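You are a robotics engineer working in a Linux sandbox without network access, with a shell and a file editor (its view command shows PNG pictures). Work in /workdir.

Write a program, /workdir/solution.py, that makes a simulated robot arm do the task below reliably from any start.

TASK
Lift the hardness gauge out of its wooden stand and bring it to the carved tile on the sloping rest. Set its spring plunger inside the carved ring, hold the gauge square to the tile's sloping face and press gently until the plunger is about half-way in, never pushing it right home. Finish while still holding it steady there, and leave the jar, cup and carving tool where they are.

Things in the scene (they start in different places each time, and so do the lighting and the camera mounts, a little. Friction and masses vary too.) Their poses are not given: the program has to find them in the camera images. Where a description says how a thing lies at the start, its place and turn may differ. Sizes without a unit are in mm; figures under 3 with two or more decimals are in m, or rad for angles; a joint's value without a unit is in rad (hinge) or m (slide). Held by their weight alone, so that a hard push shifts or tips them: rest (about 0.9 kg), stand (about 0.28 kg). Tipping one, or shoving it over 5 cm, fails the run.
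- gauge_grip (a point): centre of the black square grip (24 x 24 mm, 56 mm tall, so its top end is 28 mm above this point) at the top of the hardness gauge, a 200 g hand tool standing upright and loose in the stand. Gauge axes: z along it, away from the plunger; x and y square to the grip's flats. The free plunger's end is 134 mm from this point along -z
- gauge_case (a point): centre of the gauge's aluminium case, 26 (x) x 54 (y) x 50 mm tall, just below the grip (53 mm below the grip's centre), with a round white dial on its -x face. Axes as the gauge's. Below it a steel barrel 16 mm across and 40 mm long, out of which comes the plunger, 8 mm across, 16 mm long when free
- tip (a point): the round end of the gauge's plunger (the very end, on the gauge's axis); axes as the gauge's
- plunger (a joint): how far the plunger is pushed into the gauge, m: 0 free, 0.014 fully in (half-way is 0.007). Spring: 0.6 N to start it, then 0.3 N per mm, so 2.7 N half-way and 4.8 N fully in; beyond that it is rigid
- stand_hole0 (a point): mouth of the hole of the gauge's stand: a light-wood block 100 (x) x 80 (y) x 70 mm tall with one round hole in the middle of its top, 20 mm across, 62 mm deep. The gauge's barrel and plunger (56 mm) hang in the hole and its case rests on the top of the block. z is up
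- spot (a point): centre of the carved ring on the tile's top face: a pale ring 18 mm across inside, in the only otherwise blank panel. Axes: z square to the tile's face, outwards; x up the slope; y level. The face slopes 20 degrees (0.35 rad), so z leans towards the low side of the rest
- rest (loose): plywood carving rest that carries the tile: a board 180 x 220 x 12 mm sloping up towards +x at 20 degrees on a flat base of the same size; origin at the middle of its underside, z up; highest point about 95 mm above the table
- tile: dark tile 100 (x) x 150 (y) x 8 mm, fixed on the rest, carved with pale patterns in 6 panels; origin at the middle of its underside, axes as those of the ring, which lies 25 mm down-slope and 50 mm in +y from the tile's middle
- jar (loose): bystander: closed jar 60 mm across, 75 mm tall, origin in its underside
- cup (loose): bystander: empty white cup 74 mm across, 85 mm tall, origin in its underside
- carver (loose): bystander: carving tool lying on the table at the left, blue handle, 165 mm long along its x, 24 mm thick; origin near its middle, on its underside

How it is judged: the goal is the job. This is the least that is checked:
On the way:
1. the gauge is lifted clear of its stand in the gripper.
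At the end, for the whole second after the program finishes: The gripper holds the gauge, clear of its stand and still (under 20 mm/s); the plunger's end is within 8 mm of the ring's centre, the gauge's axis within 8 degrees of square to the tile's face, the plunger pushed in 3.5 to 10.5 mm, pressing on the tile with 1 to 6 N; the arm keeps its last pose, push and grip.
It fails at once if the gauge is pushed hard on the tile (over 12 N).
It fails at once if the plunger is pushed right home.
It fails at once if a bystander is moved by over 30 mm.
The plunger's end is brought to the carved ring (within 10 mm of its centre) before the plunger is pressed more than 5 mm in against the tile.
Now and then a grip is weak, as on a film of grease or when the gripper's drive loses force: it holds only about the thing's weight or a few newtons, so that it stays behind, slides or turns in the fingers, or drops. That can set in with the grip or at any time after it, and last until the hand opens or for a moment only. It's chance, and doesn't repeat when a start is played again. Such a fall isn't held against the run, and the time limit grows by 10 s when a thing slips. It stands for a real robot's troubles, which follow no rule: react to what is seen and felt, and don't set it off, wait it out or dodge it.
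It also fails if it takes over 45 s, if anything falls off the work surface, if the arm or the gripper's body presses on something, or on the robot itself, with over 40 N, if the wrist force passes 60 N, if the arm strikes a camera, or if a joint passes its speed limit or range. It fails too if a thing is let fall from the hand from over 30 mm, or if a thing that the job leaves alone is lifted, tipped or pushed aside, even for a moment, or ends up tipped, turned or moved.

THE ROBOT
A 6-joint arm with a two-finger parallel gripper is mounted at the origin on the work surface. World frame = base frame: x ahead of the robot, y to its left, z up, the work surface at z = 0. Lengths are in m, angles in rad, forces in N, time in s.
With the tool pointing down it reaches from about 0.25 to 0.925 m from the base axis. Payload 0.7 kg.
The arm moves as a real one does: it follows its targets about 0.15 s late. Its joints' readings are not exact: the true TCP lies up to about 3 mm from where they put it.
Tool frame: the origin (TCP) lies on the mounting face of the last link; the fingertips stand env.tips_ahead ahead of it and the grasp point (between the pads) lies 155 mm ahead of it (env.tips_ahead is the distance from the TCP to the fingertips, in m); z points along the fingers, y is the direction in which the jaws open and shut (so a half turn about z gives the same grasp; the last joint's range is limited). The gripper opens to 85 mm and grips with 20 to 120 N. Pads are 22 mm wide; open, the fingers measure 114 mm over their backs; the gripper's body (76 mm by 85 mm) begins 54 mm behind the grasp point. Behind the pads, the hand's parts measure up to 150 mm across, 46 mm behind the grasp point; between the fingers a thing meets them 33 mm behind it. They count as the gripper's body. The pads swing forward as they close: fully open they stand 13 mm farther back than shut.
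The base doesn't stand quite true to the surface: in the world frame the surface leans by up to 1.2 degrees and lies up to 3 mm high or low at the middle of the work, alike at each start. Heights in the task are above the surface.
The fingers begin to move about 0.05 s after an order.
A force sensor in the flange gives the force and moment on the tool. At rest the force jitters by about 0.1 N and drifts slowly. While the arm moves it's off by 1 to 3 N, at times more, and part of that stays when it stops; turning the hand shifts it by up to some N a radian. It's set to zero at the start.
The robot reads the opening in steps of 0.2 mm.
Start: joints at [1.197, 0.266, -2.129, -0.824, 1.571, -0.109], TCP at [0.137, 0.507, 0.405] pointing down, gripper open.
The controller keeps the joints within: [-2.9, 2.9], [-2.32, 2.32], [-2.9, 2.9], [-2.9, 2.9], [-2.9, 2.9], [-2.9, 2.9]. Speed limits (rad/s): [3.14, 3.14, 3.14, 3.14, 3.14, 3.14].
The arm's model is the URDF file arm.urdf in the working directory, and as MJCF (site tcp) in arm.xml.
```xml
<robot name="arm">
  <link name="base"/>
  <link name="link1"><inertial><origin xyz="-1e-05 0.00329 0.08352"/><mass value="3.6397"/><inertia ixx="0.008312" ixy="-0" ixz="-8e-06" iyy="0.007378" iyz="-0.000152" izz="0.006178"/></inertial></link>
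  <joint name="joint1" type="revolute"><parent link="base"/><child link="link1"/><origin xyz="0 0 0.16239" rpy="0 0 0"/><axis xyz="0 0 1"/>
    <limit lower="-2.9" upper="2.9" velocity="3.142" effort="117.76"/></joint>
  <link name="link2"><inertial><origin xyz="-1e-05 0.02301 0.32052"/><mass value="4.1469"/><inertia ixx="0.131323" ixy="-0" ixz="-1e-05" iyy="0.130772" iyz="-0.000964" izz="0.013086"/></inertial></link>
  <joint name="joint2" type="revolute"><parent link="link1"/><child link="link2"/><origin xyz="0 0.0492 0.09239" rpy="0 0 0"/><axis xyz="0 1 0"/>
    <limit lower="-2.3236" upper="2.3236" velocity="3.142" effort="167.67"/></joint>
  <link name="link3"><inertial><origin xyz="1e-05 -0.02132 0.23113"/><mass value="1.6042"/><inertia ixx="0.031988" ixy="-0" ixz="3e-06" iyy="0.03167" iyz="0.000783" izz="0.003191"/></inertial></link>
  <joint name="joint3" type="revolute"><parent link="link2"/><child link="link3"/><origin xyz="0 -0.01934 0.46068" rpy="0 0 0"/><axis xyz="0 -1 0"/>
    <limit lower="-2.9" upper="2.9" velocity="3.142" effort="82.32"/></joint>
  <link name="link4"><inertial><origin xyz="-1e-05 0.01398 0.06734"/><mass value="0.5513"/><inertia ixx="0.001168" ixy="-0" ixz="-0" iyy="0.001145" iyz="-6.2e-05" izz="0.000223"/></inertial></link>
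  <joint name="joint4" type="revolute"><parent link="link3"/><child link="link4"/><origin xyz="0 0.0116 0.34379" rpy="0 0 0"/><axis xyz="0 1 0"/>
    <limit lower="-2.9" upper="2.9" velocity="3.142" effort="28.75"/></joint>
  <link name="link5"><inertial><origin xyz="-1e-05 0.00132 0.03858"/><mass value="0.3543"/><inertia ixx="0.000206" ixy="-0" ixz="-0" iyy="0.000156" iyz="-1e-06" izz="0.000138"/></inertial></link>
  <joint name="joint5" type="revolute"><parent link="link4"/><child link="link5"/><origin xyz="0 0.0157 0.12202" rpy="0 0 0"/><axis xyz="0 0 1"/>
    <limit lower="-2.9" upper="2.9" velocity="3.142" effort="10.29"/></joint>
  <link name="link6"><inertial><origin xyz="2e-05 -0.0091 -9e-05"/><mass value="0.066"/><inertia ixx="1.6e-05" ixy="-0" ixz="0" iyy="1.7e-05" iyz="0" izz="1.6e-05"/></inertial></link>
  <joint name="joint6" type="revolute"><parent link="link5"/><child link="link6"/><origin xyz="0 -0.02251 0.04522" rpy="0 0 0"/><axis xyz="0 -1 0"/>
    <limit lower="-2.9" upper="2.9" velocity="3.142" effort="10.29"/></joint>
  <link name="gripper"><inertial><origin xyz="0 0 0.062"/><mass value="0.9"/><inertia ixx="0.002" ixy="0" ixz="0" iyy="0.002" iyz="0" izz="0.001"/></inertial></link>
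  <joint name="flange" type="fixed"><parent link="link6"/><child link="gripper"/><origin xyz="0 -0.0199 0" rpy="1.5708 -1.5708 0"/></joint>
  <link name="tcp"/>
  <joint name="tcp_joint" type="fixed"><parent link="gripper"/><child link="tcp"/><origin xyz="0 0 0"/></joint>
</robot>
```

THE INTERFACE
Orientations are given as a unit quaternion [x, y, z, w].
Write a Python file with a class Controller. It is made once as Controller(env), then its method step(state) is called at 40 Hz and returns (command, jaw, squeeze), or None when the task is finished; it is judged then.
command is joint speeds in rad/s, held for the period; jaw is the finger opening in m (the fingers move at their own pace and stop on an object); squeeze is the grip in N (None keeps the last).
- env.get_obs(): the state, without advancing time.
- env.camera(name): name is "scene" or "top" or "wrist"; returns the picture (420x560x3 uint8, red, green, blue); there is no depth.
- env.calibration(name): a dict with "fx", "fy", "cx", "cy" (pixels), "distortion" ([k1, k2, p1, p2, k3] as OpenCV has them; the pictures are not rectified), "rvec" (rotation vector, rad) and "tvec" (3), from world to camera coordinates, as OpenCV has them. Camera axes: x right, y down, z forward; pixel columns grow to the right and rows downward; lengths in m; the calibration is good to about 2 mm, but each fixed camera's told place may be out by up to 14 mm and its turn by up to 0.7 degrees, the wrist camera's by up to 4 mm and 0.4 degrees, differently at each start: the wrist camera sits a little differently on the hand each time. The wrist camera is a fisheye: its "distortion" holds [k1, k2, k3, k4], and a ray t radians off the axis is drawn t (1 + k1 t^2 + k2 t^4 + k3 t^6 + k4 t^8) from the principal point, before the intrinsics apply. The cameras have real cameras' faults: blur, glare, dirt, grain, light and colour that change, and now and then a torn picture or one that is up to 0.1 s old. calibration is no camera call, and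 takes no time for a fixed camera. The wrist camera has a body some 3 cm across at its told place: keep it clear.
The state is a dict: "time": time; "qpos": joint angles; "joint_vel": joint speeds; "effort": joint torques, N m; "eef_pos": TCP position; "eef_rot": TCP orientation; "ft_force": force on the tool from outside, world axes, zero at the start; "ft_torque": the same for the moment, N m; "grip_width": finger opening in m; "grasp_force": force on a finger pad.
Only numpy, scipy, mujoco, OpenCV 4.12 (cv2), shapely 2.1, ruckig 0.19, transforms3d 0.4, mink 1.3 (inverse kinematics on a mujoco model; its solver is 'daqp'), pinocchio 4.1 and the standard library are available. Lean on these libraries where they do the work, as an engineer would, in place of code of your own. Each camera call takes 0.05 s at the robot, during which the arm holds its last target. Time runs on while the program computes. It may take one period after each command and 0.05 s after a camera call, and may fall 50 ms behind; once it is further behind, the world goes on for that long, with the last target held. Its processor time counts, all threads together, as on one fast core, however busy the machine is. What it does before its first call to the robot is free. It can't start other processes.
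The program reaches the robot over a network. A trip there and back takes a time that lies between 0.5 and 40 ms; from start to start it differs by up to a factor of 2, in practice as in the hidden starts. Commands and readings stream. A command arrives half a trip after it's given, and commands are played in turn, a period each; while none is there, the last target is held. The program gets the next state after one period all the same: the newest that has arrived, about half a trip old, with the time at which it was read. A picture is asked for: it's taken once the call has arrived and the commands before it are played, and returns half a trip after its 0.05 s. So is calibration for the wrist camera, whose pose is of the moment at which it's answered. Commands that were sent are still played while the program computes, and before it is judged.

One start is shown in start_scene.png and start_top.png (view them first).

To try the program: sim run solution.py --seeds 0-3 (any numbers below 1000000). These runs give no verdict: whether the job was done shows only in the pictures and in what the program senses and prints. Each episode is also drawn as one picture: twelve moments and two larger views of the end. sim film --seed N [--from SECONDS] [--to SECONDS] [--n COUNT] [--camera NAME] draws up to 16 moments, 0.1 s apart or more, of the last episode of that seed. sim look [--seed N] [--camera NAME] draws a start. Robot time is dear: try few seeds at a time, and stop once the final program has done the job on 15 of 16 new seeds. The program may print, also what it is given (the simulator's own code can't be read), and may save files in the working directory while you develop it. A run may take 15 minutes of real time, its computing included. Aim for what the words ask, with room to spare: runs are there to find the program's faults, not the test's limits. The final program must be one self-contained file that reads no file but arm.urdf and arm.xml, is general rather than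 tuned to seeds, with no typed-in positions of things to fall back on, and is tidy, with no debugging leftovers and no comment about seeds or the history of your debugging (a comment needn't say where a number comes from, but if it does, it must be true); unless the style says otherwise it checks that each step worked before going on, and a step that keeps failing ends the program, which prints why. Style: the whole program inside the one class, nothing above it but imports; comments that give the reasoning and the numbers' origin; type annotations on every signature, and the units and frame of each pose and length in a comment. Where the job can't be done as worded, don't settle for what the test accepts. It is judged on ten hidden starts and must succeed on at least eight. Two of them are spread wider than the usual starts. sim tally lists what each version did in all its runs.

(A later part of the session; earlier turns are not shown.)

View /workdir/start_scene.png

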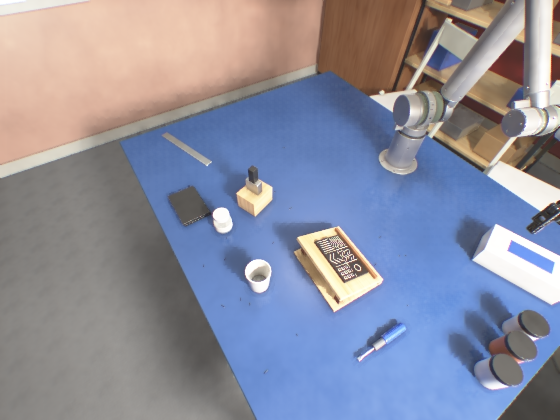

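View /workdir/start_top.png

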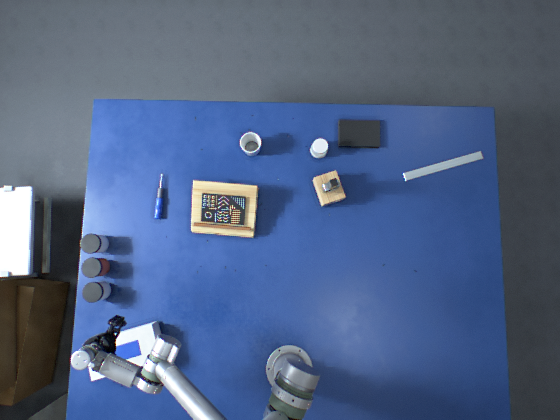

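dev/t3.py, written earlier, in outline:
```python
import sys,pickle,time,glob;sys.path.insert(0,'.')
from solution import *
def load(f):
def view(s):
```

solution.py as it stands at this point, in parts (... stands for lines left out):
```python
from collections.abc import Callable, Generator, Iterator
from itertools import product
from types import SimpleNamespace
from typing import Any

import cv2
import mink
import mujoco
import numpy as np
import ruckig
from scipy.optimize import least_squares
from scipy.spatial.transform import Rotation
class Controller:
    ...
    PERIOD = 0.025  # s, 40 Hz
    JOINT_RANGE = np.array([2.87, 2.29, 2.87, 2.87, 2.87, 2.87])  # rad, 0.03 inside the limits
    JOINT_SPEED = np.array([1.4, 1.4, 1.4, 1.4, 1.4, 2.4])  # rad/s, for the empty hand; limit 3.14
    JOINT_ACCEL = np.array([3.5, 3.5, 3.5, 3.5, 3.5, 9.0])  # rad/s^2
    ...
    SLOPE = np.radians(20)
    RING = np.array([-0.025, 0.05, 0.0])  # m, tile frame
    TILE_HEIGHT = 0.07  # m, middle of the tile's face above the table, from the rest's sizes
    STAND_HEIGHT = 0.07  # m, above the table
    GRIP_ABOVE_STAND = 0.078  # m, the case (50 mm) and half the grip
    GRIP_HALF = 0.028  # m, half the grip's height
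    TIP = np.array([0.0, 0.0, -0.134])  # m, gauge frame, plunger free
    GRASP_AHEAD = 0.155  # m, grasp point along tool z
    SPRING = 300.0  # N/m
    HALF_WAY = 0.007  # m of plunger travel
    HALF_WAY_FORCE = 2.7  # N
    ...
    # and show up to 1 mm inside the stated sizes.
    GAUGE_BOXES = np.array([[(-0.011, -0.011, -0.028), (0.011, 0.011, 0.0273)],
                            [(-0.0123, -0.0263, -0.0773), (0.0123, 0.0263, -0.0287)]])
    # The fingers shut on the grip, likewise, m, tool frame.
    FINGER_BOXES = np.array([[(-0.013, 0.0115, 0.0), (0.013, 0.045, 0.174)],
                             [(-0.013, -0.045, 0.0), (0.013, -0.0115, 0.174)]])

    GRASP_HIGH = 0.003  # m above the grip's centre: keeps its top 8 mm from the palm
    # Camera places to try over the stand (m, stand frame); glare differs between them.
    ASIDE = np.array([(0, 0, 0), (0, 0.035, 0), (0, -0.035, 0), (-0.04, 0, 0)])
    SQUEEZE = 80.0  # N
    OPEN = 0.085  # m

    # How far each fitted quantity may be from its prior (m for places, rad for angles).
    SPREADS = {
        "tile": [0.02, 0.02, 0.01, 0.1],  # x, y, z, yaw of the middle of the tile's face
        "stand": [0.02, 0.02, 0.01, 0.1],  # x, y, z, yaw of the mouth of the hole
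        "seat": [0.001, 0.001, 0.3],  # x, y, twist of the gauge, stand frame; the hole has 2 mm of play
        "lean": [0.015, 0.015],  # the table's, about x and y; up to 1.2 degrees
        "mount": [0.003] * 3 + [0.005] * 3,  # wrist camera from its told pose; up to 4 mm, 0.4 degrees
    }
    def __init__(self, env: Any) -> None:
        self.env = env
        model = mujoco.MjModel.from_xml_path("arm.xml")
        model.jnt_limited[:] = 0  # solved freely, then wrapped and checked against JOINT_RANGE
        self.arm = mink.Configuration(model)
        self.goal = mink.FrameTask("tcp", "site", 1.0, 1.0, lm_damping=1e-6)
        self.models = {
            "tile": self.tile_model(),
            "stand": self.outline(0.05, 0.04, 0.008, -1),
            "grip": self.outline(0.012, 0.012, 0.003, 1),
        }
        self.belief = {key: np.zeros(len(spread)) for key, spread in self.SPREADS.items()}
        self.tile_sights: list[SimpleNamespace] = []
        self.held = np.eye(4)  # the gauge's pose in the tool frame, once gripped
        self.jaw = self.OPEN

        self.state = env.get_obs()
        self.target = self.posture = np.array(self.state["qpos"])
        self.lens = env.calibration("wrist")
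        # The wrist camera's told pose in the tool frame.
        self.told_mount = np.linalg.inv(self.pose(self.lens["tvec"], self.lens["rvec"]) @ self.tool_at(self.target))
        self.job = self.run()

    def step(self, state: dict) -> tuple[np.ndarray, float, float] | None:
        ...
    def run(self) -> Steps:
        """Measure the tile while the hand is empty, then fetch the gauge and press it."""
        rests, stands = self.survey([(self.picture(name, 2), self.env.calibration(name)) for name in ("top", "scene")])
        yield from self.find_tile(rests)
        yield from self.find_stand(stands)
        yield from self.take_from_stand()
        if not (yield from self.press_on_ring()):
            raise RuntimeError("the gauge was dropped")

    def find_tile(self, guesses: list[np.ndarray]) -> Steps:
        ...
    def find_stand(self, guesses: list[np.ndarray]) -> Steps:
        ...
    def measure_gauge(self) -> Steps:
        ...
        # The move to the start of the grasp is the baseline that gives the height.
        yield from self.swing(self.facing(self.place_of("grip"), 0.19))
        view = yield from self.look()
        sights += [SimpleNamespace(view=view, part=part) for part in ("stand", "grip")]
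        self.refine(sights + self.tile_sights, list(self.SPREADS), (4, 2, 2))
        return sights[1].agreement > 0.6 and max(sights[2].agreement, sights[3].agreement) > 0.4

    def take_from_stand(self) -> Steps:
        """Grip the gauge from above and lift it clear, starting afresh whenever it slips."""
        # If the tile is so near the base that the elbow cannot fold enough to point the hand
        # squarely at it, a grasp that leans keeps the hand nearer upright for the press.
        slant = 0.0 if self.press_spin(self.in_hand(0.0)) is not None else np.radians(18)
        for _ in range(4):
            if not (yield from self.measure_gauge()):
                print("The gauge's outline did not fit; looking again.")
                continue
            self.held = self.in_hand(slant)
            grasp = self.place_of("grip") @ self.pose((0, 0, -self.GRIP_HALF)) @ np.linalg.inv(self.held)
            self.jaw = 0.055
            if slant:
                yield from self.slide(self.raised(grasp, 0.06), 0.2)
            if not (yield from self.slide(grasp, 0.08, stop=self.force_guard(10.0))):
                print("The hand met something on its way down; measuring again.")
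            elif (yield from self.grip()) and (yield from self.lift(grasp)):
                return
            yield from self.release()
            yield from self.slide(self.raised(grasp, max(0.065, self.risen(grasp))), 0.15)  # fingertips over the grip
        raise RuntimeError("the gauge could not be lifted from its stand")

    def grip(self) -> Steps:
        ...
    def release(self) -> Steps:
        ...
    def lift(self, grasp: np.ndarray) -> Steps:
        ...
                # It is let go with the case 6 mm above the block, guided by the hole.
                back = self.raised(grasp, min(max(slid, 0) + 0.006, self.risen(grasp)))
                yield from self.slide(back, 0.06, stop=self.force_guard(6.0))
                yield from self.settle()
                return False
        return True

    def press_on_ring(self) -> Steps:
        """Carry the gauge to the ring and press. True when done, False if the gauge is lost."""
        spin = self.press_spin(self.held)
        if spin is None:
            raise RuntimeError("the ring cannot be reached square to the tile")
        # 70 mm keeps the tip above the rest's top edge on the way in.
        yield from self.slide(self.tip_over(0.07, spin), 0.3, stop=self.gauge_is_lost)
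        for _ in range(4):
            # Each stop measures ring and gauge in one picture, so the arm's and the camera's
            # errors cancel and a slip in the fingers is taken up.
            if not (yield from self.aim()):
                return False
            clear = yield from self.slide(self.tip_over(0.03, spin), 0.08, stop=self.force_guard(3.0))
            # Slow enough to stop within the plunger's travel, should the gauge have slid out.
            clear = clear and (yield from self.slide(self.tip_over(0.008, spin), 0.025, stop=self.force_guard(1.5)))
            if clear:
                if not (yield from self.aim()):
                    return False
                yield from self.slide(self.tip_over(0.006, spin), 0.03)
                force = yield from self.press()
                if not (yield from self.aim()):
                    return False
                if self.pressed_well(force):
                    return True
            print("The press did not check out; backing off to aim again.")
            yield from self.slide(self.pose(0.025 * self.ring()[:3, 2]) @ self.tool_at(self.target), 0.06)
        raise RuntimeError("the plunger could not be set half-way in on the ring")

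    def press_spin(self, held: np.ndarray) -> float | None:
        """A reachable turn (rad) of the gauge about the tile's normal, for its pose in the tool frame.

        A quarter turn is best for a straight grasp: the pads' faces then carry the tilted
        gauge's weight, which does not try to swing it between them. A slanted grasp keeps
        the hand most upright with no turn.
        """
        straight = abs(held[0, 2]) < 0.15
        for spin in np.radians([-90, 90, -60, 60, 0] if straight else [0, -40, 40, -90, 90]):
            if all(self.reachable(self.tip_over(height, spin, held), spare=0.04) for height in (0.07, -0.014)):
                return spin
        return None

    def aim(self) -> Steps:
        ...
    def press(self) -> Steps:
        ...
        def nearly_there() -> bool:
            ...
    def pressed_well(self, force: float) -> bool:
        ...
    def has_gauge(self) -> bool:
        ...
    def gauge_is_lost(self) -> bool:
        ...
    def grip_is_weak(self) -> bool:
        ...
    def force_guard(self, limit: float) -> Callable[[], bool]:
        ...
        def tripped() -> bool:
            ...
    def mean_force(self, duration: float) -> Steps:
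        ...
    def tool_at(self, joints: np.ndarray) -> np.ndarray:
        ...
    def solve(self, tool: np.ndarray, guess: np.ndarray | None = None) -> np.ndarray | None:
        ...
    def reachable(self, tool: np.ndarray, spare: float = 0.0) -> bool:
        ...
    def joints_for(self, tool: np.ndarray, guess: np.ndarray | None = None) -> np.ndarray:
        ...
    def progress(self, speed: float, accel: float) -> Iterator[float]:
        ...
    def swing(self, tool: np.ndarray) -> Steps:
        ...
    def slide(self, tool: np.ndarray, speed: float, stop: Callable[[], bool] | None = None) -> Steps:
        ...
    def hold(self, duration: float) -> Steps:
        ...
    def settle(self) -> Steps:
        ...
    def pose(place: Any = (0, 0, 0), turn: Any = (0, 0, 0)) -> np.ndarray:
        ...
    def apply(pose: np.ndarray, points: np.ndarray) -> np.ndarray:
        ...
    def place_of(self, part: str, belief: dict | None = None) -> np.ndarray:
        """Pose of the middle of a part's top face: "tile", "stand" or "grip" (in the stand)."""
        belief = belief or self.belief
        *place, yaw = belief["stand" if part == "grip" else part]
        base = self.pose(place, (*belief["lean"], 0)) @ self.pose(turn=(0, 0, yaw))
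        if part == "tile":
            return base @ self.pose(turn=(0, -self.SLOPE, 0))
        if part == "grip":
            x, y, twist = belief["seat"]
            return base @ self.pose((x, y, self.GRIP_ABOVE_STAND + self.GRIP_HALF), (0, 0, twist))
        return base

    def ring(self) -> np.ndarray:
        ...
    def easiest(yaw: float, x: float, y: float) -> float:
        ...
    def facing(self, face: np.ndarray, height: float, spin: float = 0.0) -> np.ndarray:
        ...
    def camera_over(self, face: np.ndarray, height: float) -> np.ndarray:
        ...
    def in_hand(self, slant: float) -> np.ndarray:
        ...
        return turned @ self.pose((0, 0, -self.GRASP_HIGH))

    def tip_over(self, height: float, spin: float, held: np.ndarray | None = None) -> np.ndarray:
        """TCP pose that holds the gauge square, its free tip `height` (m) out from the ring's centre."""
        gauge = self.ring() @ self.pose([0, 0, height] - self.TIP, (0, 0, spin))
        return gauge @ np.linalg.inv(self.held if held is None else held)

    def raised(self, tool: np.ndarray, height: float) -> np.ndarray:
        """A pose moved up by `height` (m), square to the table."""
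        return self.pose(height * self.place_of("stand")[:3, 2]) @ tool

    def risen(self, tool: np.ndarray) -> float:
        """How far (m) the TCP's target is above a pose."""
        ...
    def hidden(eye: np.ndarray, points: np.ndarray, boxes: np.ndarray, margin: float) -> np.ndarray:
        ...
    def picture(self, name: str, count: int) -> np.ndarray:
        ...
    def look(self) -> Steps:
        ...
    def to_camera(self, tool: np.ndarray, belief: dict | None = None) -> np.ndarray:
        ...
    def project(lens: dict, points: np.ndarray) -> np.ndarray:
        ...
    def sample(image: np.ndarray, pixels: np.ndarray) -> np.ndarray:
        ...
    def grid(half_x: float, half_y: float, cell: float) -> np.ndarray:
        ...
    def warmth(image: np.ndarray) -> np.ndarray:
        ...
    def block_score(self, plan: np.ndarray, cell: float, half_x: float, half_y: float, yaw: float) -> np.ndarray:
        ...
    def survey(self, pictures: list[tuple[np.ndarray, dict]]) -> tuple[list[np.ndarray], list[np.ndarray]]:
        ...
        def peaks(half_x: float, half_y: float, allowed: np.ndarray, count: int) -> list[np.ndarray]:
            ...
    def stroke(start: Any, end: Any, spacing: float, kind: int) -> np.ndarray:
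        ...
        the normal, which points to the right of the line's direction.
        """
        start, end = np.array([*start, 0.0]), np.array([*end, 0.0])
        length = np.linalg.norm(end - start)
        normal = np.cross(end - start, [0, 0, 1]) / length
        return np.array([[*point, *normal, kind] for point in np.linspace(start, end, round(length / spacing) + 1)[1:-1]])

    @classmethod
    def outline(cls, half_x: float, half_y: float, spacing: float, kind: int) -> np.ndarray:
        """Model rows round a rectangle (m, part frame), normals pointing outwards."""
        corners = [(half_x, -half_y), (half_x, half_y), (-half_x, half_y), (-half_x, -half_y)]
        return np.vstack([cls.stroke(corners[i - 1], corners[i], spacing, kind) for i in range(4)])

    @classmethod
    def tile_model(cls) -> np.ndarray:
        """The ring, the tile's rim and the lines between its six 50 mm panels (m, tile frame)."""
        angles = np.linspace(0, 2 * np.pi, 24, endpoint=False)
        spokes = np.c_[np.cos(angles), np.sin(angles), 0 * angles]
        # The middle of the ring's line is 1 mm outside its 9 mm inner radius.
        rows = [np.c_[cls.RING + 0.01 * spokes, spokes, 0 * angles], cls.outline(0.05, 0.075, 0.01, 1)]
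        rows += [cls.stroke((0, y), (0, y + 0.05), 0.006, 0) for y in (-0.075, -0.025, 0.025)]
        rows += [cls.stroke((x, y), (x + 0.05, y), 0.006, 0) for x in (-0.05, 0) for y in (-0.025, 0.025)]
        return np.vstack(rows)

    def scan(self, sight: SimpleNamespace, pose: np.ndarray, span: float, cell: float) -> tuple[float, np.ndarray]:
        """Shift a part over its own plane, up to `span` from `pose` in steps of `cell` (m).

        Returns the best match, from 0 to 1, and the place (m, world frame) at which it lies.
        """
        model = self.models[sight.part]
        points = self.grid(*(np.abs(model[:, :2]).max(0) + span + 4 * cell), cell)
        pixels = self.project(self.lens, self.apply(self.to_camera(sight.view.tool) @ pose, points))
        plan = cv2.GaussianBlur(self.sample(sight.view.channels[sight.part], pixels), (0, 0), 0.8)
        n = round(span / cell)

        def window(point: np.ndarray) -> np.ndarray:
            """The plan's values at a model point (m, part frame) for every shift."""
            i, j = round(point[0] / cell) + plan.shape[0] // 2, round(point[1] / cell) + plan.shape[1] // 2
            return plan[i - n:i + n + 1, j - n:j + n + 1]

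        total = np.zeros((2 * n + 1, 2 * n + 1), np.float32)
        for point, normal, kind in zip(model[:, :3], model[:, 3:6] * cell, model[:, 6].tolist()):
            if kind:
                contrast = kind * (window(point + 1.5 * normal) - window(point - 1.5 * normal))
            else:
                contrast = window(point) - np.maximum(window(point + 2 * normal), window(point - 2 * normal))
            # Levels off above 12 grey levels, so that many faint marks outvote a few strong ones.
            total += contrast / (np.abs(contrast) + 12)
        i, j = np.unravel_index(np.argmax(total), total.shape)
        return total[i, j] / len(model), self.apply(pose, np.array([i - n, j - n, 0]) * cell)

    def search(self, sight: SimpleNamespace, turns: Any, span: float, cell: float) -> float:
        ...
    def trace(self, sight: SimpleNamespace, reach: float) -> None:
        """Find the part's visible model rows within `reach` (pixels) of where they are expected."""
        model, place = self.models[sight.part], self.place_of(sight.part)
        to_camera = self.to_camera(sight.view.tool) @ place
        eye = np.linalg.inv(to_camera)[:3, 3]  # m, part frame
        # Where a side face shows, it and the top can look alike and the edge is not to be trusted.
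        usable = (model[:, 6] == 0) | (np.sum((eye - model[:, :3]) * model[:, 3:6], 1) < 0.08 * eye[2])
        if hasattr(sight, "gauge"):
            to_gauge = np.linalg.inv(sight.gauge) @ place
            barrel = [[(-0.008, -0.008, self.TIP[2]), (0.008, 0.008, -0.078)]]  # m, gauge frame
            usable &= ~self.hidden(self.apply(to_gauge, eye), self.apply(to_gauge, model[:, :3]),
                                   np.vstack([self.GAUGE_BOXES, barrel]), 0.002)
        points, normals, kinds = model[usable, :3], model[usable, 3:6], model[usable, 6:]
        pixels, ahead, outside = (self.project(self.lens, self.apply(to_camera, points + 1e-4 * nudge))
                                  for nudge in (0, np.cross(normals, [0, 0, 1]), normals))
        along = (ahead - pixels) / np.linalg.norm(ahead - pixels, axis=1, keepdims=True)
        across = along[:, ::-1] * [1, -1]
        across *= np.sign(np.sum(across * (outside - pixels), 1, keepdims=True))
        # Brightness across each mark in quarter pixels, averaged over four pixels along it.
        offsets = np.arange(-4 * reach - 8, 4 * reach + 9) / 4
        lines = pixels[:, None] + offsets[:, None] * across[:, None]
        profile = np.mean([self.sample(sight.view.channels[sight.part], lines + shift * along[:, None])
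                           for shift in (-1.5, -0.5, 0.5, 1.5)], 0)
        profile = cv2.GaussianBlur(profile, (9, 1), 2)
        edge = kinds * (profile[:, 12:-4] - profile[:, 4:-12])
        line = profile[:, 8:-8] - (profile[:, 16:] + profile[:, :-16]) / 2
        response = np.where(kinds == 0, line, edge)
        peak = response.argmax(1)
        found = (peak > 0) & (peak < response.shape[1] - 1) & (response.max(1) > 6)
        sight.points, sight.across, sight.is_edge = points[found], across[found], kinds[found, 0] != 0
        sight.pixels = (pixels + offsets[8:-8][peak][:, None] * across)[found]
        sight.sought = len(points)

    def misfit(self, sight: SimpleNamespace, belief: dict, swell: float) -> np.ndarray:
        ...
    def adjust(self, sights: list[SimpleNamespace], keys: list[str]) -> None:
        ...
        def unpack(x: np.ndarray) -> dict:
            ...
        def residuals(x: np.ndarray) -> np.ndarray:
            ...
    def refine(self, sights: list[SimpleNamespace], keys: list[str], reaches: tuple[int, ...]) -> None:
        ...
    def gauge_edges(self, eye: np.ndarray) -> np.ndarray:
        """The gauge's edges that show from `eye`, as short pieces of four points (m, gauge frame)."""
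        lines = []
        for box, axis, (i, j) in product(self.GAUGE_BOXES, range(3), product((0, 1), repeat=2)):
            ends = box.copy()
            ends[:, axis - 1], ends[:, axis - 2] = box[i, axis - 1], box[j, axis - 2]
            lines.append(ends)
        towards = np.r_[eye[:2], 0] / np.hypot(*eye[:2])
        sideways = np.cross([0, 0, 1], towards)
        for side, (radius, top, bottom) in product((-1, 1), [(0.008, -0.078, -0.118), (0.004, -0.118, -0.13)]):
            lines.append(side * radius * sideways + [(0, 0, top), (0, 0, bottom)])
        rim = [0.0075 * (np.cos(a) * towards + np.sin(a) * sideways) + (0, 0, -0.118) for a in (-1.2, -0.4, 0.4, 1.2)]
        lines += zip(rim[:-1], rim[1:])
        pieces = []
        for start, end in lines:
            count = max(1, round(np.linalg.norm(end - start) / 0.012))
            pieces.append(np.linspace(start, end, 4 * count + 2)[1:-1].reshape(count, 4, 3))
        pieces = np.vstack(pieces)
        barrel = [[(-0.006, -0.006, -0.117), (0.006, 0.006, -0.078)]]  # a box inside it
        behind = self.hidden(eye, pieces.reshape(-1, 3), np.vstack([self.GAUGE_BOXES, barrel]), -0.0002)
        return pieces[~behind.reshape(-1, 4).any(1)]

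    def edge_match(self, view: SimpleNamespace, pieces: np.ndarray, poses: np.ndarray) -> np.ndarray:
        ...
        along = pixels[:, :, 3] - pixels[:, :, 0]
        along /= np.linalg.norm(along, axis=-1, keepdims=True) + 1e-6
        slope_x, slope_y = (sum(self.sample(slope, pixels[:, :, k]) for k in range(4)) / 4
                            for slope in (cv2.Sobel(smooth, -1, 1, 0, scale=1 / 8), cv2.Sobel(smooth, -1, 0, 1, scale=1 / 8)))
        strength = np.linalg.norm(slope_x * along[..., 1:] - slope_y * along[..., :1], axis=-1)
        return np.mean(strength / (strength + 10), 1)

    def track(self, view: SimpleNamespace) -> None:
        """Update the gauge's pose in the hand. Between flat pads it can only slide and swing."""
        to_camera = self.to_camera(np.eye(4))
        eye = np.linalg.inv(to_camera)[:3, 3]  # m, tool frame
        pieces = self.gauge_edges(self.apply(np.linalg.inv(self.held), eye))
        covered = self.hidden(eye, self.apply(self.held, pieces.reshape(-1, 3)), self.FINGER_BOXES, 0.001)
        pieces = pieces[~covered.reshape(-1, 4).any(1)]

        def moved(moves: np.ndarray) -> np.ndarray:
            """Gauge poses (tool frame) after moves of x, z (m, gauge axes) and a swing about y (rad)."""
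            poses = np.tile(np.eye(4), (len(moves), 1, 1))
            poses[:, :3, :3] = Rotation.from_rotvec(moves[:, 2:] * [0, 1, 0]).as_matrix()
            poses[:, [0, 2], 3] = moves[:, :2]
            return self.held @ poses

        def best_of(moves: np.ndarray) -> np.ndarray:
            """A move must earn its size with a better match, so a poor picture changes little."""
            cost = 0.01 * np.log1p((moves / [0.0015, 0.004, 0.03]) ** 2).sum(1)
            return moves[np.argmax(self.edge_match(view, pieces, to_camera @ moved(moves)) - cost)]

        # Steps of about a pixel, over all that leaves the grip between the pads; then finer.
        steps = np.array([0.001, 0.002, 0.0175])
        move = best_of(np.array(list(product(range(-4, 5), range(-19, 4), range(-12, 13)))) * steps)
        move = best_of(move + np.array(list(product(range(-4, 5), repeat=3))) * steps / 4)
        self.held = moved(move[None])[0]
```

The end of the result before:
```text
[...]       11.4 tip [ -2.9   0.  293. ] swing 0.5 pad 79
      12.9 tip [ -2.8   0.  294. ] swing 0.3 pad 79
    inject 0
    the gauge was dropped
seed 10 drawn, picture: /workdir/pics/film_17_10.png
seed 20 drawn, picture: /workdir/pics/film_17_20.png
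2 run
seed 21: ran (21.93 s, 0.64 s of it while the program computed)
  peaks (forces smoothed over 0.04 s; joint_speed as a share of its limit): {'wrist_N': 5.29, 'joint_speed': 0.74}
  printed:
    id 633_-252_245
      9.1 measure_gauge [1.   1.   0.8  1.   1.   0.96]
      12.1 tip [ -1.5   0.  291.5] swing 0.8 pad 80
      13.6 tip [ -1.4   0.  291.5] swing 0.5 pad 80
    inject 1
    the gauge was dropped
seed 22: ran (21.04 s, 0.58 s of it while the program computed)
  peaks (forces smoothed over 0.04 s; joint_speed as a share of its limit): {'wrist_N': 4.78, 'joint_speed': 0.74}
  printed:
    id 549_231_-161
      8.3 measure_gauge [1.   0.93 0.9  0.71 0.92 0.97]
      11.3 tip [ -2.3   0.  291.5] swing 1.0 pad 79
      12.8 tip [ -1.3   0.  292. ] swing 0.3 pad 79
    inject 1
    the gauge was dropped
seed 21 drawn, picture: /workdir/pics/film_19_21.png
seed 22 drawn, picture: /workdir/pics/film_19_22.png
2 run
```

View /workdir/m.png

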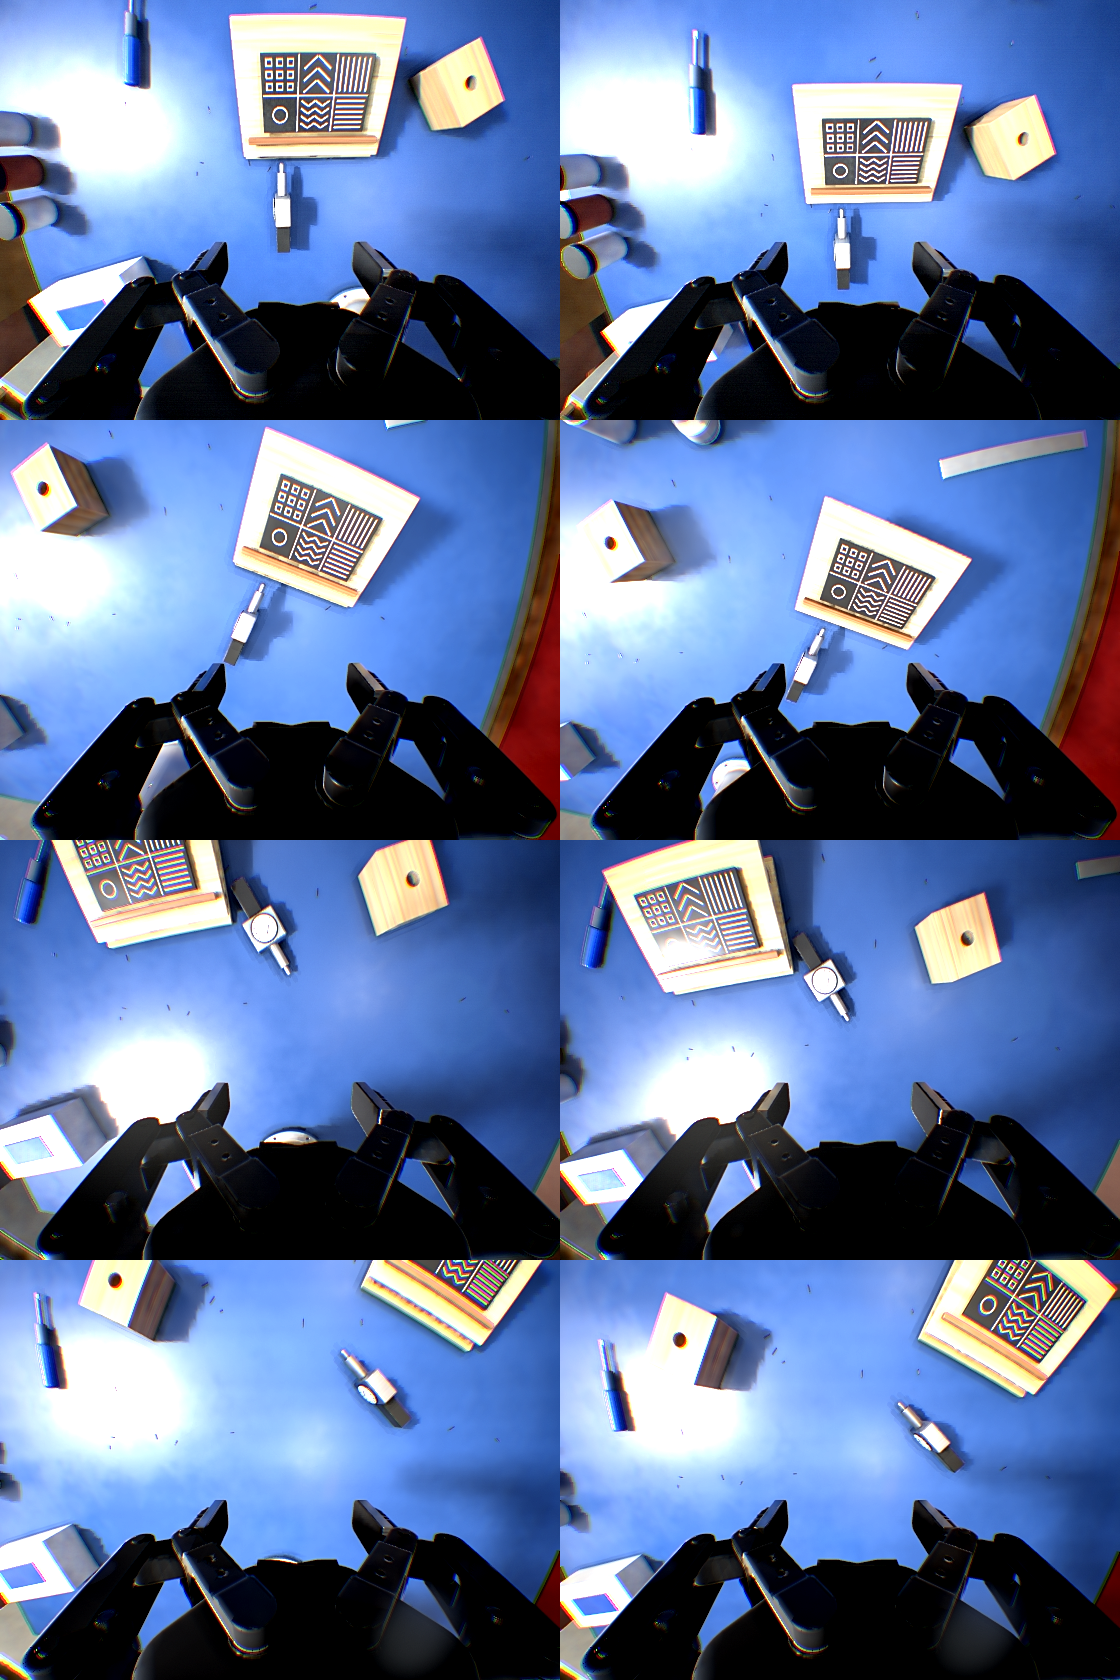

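```bash
cd /workdir; mv data/r_* old/; python - <<'E'
exec(open('dev/edit.py').read())
rep('''        yield from self.take_from_stand()
        if not (yield from self.press_on_ring()):
            raise RuntimeError("the gauge was dropped")
''','''        fetch = self.take_from_stand
        for _ in range(5):
            if (yield from fetch()) and (yield from self.press_on_ring()):
                return
            # Only a gauge that left the fingers, or was not where expected, needs looking for.
            missing = self.gauge_is_lost() or self.jaw == self.OPEN
            yield from self.withdraw()
            if missing:
                fetch = self.take_from_table if (yield from self.find_fallen()) else self.take_from_stand
        raise RuntimeError("the gauge could not be fetched and kept in the fingers")
''')
between('    def take_from_stand','    def grip(','''    def take_from_stand(self) -> Steps:
        """Grip the standing gauge from above and lift it clear; True if that worked."""
        self.boxes = self.GAUGE_BOXES
        if not (yield from self.measure_gauge()):
            print("The gauge was not seen in its stand.")
            return False
        # If the tile is so near the base that the elbow cannot fold enough to point the hand
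        # squarely at it, a slanted grasp keeps the hand nearer upright for the press.
        slant = 0.0 if self.press_spin(self.in_hand(0.0)) is not None else np.radians(18)
        self.held = self.in_hand(slant)
        grasp = self.place_of("grip") @ self.pose((0, 0, -self.GRIP_HALF)) @ np.linalg.inv(self.held)
        if slant:
            yield from self.slide(self.raised(grasp, 0.06), 0.2)
        return (yield from self.grip(grasp, 0.08)) and (yield from self.lift(grasp))

''')
between('    def grip(','    def lift(','''    def grip(self, grasp: np.ndarray, speed: float) -> Steps:
        """Go down to the TCP pose `grasp` at a speed (m/s) and close; True if the grip is firm."""
        self.jaw = self.AJAR
        if not (yield from self.slide(grasp, speed, stop=self.force_guard(8.0))):
            print("The hand met something on its way down.")
            return False
        yield from self.hold(0.15)  # the arm's lag
        for _ in range(3):
            self.jaw = 0.0
            yield from self.hold(0.7)
            if not self.has_gauge():
                print("The fingers did not close on the grip.")
                return False
            if not self.grip_is_weak():
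                return True
            print("The grip is weak; gripping again.")
            self.jaw = self.AJAR
            yield from self.hold(0.4)
        return False

    def withdraw(self) -> Steps:
        """Let go and rise until the fingertips are higher than the standing gauge."""
        if self.jaw == 0.0:
            self.jaw = self.AJAR
            yield from self.hold(0.4)
        tool = self.tool_at(self.target)
        height = self.apply(tool, np.array([0, 0, self.GRASP_AHEAD]))[2]
        yield from self.slide(self.raised(tool, max(0.0, 0.22 - height)), 0.2)
        self.jaw = self.OPEN

''')
rep('''    def press_on_ring(self)''','''    def find_fallen(self) -> Steps:
        """Search the table round the hand for the gauge lying on its side; True if it is seen."""
        below = self.apply(self.tool_at(self.target) @ self.held, np.zeros(3))[:2]
        # The camera looks 15 degrees towards the fingers, which hide what is behind them; so it
        # stands a little short of the place, but far enough out for the elbow.
        bearing, radius = np.arctan2(below[1], below[0]), np.clip(np.hypot(*below) - 0.03, 0.37, 0.8)
        yield from self.swing(self.camera_over(self.pose(turn=(0, 0, bearing)) @ self.pose((radius, 0, 0)), 0.43))
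        view = yield from self.look()
        # The gauge is grey where the table is blue; scaled to grey levels like the other channels.
        view.channels["flat"] = view.channels["edgewise"] = -500 * np.abs(self.warmth(view.colour))
        found = []
        for part, top in (("flat", 0.026), ("edgewise", 0.04)):  # m, mean height of the outline
            self.belief[part] = np.array([*below, self.table_height(below) + top, 0.0])
            match = self.search(SimpleNamespace(view=view, part=part), np.radians(np.arange(0, 360, 7.5)), 0.22, 0.003)
            found.append((match, *self.belief[part]))
        match, x, y, _, yaw = max(found)
        self.fallen = np.array([x, y, yaw])
        print("The gauge has fallen and lies on the table." if match > 0.45 else "No fallen gauge is seen.")
        return match > 0.45

    def take_from_table(self) -> Steps:
        """Measure the fallen gauge, grip it across its grip and lift it; True if that worked."""
        yield from self.swing(self.raised(self.grasp_of_fallen(self.lying(0.02)), 0.13))
        view = yield from self.look()
        fits = []
        # It lies on a wide or a narrow side of its case. The gauge frame's y is kept level, for
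        # the jaws, so on a narrow side the case's two widths change places.
        for boxes, height in ((self.GAUGE_BOXES, 0.013), (self.GAUGE_BOXES[..., [1, 0, 2]], 0.027)):
            self.boxes = boxes
            fits.append((*self.fit_gauge(view, self.lying(height), [(1, 0.0015, -12, 12), (2, 0.0015, -12, 12), (3, 0.02, -8, 8)], 0.0), boxes))
        match, gauge, self.boxes = max(fits, key=itemgetter(0))
        if match < 0.4:
            print("The fallen gauge's edges did not fit.")
            return False
        grasp = self.grasp_of_fallen(gauge)
        self.held = np.linalg.inv(grasp) @ gauge
        if self.held[2, 0] > 0:  # by symmetry, keep the gauge frame's x on the camera's side
            self.held = self.held @ self.pose(turn=(0, 0, np.pi))
        self.jaw = self.AJAR
        yield from self.slide(self.raised(grasp, 0.05), 0.15)
        if not (yield from self.grip(grasp, 0.04)):
            return False
        yield from self.slide(self.raised(grasp, 0.18), 0.2, stop=self.gauge_is_lost)
        return self.has_gauge()

    def grasp_of_fallen(self, gauge: np.ndarray) -> np.ndarray:
        """A TCP pose that grips the gauge lying at the pose `gauge` and can then press with it."""
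        # Straight down with the tip on the camera's side is best. Other slants are for the ends
        # of the arm's reach, and negative ones for a tip that the last joint cannot turn to.
        for slant, shift in product(np.radians([90, 70, 110, 50, -90, -70, -110]), (0.0, -0.012, 0.012)):
            held = self.in_hand(slant) @ self.pose((0, 0, shift), (0, 0, np.pi * (slant < 0)))
            grasp = gauge @ np.linalg.inv(held)
            hand = self.apply(grasp, self.HAND)
            grasp = self.raised(grasp, max(0.0, self.table_height(gauge[:2, 3]) + 0.004 - hand[:, 2].min()))
            if (self.clear_of_blocks(self.apply(grasp, self.HAND)) and self.reachable(grasp, 0.01)
                    and self.reachable(self.raised(grasp, 0.18), 0.01) and self.press_spin(self.in_hand(slant)) is not None):
                return grasp
        raise RuntimeError("the fallen gauge lies where the hand cannot grip it")

    def press_on_ring(self)''')
rep('''[-90, 90, -60, 60, 0] if straight else [0, -40, 40, -90, 90]):
            if all(self.reachable(self.tip_over(height, spin, held), spare=0.04) for height in (0.07, -0.014)):
                return spin''','''[-90, 90, -60, 60, 0] if straight else [0, -25, 25, -50, 50]):
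            # With the tip slanted away from the camera, the same posture is a half turn on.
            spin += np.pi * (not straight and held[0, 2] > 0)
            if all(self.reachable(self.tip_over(height, spin, held), 0.04) for height in (0.07, -0.014)):
                return spin''')
rep('''        if self.held[2, 0] > 0:  # by symmetry, keep the gauge frame's x on the camera's side
            self.held = self.held @ self.pose(turn=(0, 0, np.pi))
''','''        if self.held[1, 1] > 0:  # the gauge is symmetric; keep its y against the tool's, as `in_hand` does
            self.held = self.held @ self.pose(turn=(0, 0, np.pi))
''')
rep('''    def raised(self''','''    def table_height(self, place: np.ndarray) -> float:
        """The table's z (m) at a place (x, y in m), from the stand's top and the table's lean."""
        stand = self.place_of("stand")
        return stand[2, 3] - self.STAND_HEIGHT - (place - stand[:2, 3]) @ stand[:2, 2]

    def lying(self, height: float) -> np.ndarray:
        """Pose of the fallen gauge with its axis `height` (m) above the table and its x upwards."""
        x, y, yaw = self.fallen
        level = self.pose((x, y, self.table_height(self.fallen[:2]) + height), (*self.belief["lean"], 0))
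        return level @ self.pose(turn=(0, 0, yaw)) @ self.pose(turn=(0, -np.pi / 2, 0)) @ self.pose((0, 0, 0.053))

    def clear_of_blocks(self, points: np.ndarray) -> bool:
        """Whether all the points (m, world frame) are outside the stand and the rest."""
        stand = self.apply(np.linalg.inv(self.place_of("stand")), points)
        in_stand = (np.abs(stand[:, :2]) < [0.053, 0.043]).all(1) & (stand[:, 2] < 0.003)
        # In the tile's frame the rest is all that is under its board and ledge.
        rest = self.apply(np.linalg.inv(self.place_of("tile")), points)
        in_rest = (np.abs(rest[:, :2] - [0.005, 0]) < [0.1, 0.113]).all(1) & (rest[:, 2] < 0.012)
        return not np.any(in_stand | in_rest)

    def raised(self''')
rep('''"""Pose of the middle of a part's top face: "tile", "stand" or "grip" (in the stand)."""''','''"""Pose of the origin of a part's model, which is the middle of its top face."""''')
rep('''            "grip": self.outline(0.012, 0.012, 0.003, 1),
''','''            "grip": self.outline(0.012, 0.012, 0.003, 1),
            "flat": self.lying_model(0.027),
            "edgewise": self.lying_model(0.013),
''')
rep('''        self.jaw = self.OPEN

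        self.state''','''        self.boxes = self.GAUGE_BOXES
        self.fallen = np.zeros(3)  # a fallen gauge: x, y (m) of its case, and the yaw that its tip points in
        self.jaw = self.OPEN

        self.state''')
rep('''    def scan(self''','''    @classmethod
    def lying_model(cls, half_case: float) -> np.ndarray:
        """The lying gauge's outline from above, its case `half_case` (m) to a side of its axis.

        The origin is at the case's centre and x points to the tip.
        """
        side = [(-0.081, 0.012), (-0.025, 0.012), (-0.025, half_case), (0.025, half_case),
                (0.025, 0.008), (0.065, 0.008), (0.065, 0.004), (0.081, 0.004)]
        corners = [(x, -y) for x, y in side] + side[::-1]
        return np.vstack([cls.stroke(corners[i - 1], corners[i], 0.006, -1) for i in range(len(corners))
                          if np.hypot(*np.subtract(corners[i - 1], corners[i])) > 0.01])

    def scan(self''')
rep("np.vstack([self.GAUGE_BOXES, barrel]), 0.002)","np.vstack([self.boxes, barrel]), 0.002)")
rep("np.vstack([self.GAUGE_BOXES, barrel]), -0.0002)","np.vstack([self.boxes, barrel]), -0.0002)")
rep("product(self.GAUGE_BOXES, range(3)","product(self.boxes, range(3)")
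rep('''    OPEN = 0.085  # m
''','''    OPEN = 0.085  # m
    AJAR = 0.046  # m, 11 mm clear of each side of the grip
''')
rep('''    GRASP_HIGH =''','''    # Points round the fingers when ajar and round the hand's widest part, m, tool frame.
    HAND = np.array([*product((-0.012, 0.012), (-0.038, 0.038), (0.172, 0.15, 0.13)),
                     *product((-0.038, 0, 0.038), (-0.07, -0.04, 0, 0.04, 0.07), (0.105,))])

    GRASP_HIGH =''')
rep('from types import','from operator import itemgetter\nfrom types import')
i=s.index('    def track(self')
s=s[:i]+'''    def fit_gauge(self, view: SimpleNamespace, gauge: np.ndarray, freedoms: list[tuple], reluctance: float) -> tuple[float, np.ndarray]:
        """The best match and pose of the gauge on a grid about the pose `gauge`, then a finer one.

        A freedom is (axis, step, first, last): axes 0 to 2 are moves (m) along the gauge's x, y
        and z, 3 to 5 turns (rad) about them. `reluctance` is the match that a move must gain.
        """
        to_camera = self.to_camera(view.tool)
        eye = np.linalg.inv(to_camera)[:3, 3]
        pieces = self.gauge_edges(self.apply(np.linalg.inv(gauge), eye))
        if self.has_gauge():
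            to_tool = np.linalg.inv(view.tool)
            covered = self.hidden(self.apply(to_tool, eye), self.apply(to_tool @ gauge, pieces.reshape(-1, 3)), self.FINGER_BOXES, 0.001)
            pieces = pieces[~covered.reshape(-1, 4).any(1)]
        axes, steps, firsts, lasts = map(np.array, zip(*freedoms))

        def best_of(counts: np.ndarray) -> tuple[float, np.ndarray, np.ndarray]:
            """Match, step counts and pose of the best among the rows of step counts."""
            moves = np.zeros((len(counts), 6))
            moves[:, axes] = counts * steps
            poses = np.tile(np.eye(4), (len(counts), 1, 1))
            poses[:, :3, :3], poses[:, :3, 3] = Rotation.from_rotvec(moves[:, 3:]).as_matrix(), moves[:, :3]
            matches = self.edge_match(view, pieces, to_camera @ gauge @ poses)
            best = np.argmax(matches - reluctance * np.log1p((counts / 1.7) ** 2).sum(1))
            return matches[best], counts[best], gauge @ poses[best]

        coarse = best_of(np.array(list(product(*map(range, firsts, lasts + 1)))))[1]
        match, _, pose = best_of(coarse + np.array(list(product(range(-4, 5), repeat=len(axes)))) / 4)
        return match, pose

    def track(self, view: SimpleNamespace) -> None:
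        """Update the gauge's pose in the hand. Between flat pads it can only slide and swing."""
        # Steps of about a pixel, over all that leaves the grip between the pads. A move must
        # earn its size with a better match, so that a poor picture changes little.
        freedoms = [(0, 0.001, -4, 4), (2, 0.002, -19, 3), (4, 0.0175, -12, 12)]
        self.held = np.linalg.inv(view.tool) @ self.fit_gauge(view, view.tool @ self.held, freedoms, 0.01)[1]
'''
save()
E
cat > dev/t7.py <<'E'
exec(open('dev/t4.py').read().split('rng=')[0])
import glob;sys.path.insert(0,'dev')
from t3 import view,crop
cv2.setNumThreads(1);rows=[]
for f in glob.glob('old/r_*'):
    sh,log,b,tm,lens,fx=pickle.load(open(f,'rb'))
    c.belief=dict(b);c.told_mount=tm;c.lens=lens;s=sh[-2]
    v=view(s);v.channels["flat"] = v.channels["edgewise"] = -500 * np.abs(c.warmth(v.colour))
    below=np.linalg.inv(c.to_camera(v.tool))[:2,3]+[.05,0];found=[];t=time.process_time()
    for part, top in (("flat", 0.026), ("edgewise", 0.04)):
        c.belief[part] = np.array([*below, c.table_height(below) + top, 0.0])
        found.append((c.search(SimpleNamespace(view=v, part=part), np.radians(np.arange(0, 360, 7.5)), 0.22, 0.003),*c.belief[part]))
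    print(f,s[0],np.array(found).round(3).tolist(),time.process_time()-t)
    if s[0]!='run': continue
    m,x,y,_,yaw=max(found);c.fallen=np.array([x,y,yaw]);row=[]
    for boxes, height in ((c.GAUGE_BOXES, 0.013), (c.GAUGE_BOXES[..., [1, 0, 2]], 0.027)):
        c.boxes=boxes;m,G=c.fit_gauge(v,c.lying(height),[(1, 0.0015, -12, 12), (2, 0.0015, -12, 12), (3, 0.02, -8, 8)], 0.0);print(m,G[:3,3])
        E=c.apply(G,c.gauge_edges(c.apply(np.linalg.inv(c.to_camera(v.tool)@G),np.zeros(3))).reshape(-1,3))
        u=c.project(lens,c.apply(c.to_camera(v.tool),E)).mean(0).astype(int)
        row.append(crop(c,s,(u[0]-60,u[1]-60,120,120),3,E))
        try: T=c.grasp_of_fallen(G);H=np.linalg.inv(T)@G;print('slant',np.degrees(np.arctan2(-H[0,2],-H[2,2])),H[:3,3],c.solve(T))
        except RuntimeError as e: print(e)
    rows.append(np.vstack(row))
cv2.imwrite('m.png',np.hstack(rows))
E
OMP_NUM_THREADS=1 python dev/t7.py
```

View /workdir/m.png

```text
old/r_486_-119_112.pkl aim [[0.518, 0.363, 0.14, 0.027, 5.367], [0.734, 0.367, 0.125, 0.041, 5.367]] 0.2668415900000001
old/r_437_119_-119.pkl run [[0.536, 0.528, 0.17, 0.029, 4.712], [0.8, 0.261, 0.173, 0.043, 0.0]] 0.27171393999999993
0.5981672 [0.195 0.169 0.014]
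the fallen gauge lies where the hand cannot grip it
0.82618076 [0.202 0.17  0.029]
slant 110.00000000000001 [-0.008  0.     0.158] [ 0.375  0.858 -2.857 -1.823  1.694  0.323]
old/r_430_196_-175.pkl aim [[0.454, 0.255, 0.42, 0.029, 2.618], [0.616, 0.45, 0.099, 0.043, 2.88]] 0.26945876
old/r_479_-280_126.pkl run [[0.534, 0.328, -0.169, 0.024, 5.89], [0.787, 0.333, -0.171, 0.038, 5.89]] 0.25569322000000017
0.603674 [ 0.276 -0.147  0.011]
slant 110.0 [ 0.007 -0.     0.165] [-0.657  0.74  -2.682 -1.504  1.541 -0.121]
0.7997637 [ 0.283 -0.15   0.025]
slant 110.0 [ 0.003 -0.     0.154] [-0.633  0.723 -2.66  -1.47   1.513 -0.197]
old/r_521_308_-245.pkl aim [[0.471, 0.336, 0.522, 0.028, 5.629], [0.637, 0.506, 0.184, 0.042, 5.89]] 0.2577003299999996
old/r_654_280_-105.pkl aim [[0.447, 0.537, 0.344, 0.029, 5.105], [0.586, 0.716, 0.177, 0.043, 0.131]] 0.2600758000000001
old/r_507_-105_168.pkl aim [[0.529, 0.319, 0.091, 0.028, 5.76], [0.753, 0.439, -0.08, 0.042, 4.581]] 0.2616575299999999
old/r_549_231_-161.pkl run [[0.795, 0.463, 0.052, 0.024, 3.665], [0.762, 0.473, 0.186, 0.038, 1.702]] 0.26468352000000017
0.80291206 [0.507 0.079 0.012]
the fallen gauge lies where the hand cannot grip it
0.6307847 [0.506 0.08  0.026]
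the fallen gauge lies where the hand cannot grip it
old/r_633_-252_245.pkl run [[0.601, 0.42, -0.158, 0.027, 0.785], [0.661, 0.555, -0.199, 0.041, 4.32]] 0.25340826000000005
0.5881539 [ 0.589 -0.157  0.014]
Traceback (most recent call last):
  File "/workdir/dev/t7.py", line 20, in <module>
    row.append(crop(c,s,(u[0]-60,u[1]-60,120,120),3,E))
               ~~~~^^^^^^^^^^^^^^^^^^^^^^^^^^^^^^^^^^^
  File "/workdir/dev/t3.py", line 14, in crop
    im=cv2.resize(s[2][y0:y0+h,x0:x0+w,::-1],None,fx=k,fy=k,interpolation=cv2.INTER_CUBIC)
cv2.error: OpenCV(4.12.0) /io/opencv/modules/imgproc/src/resize.cpp:4208: error: (-215:Assertion failed) !ssize.empty() in function 'resize'
```

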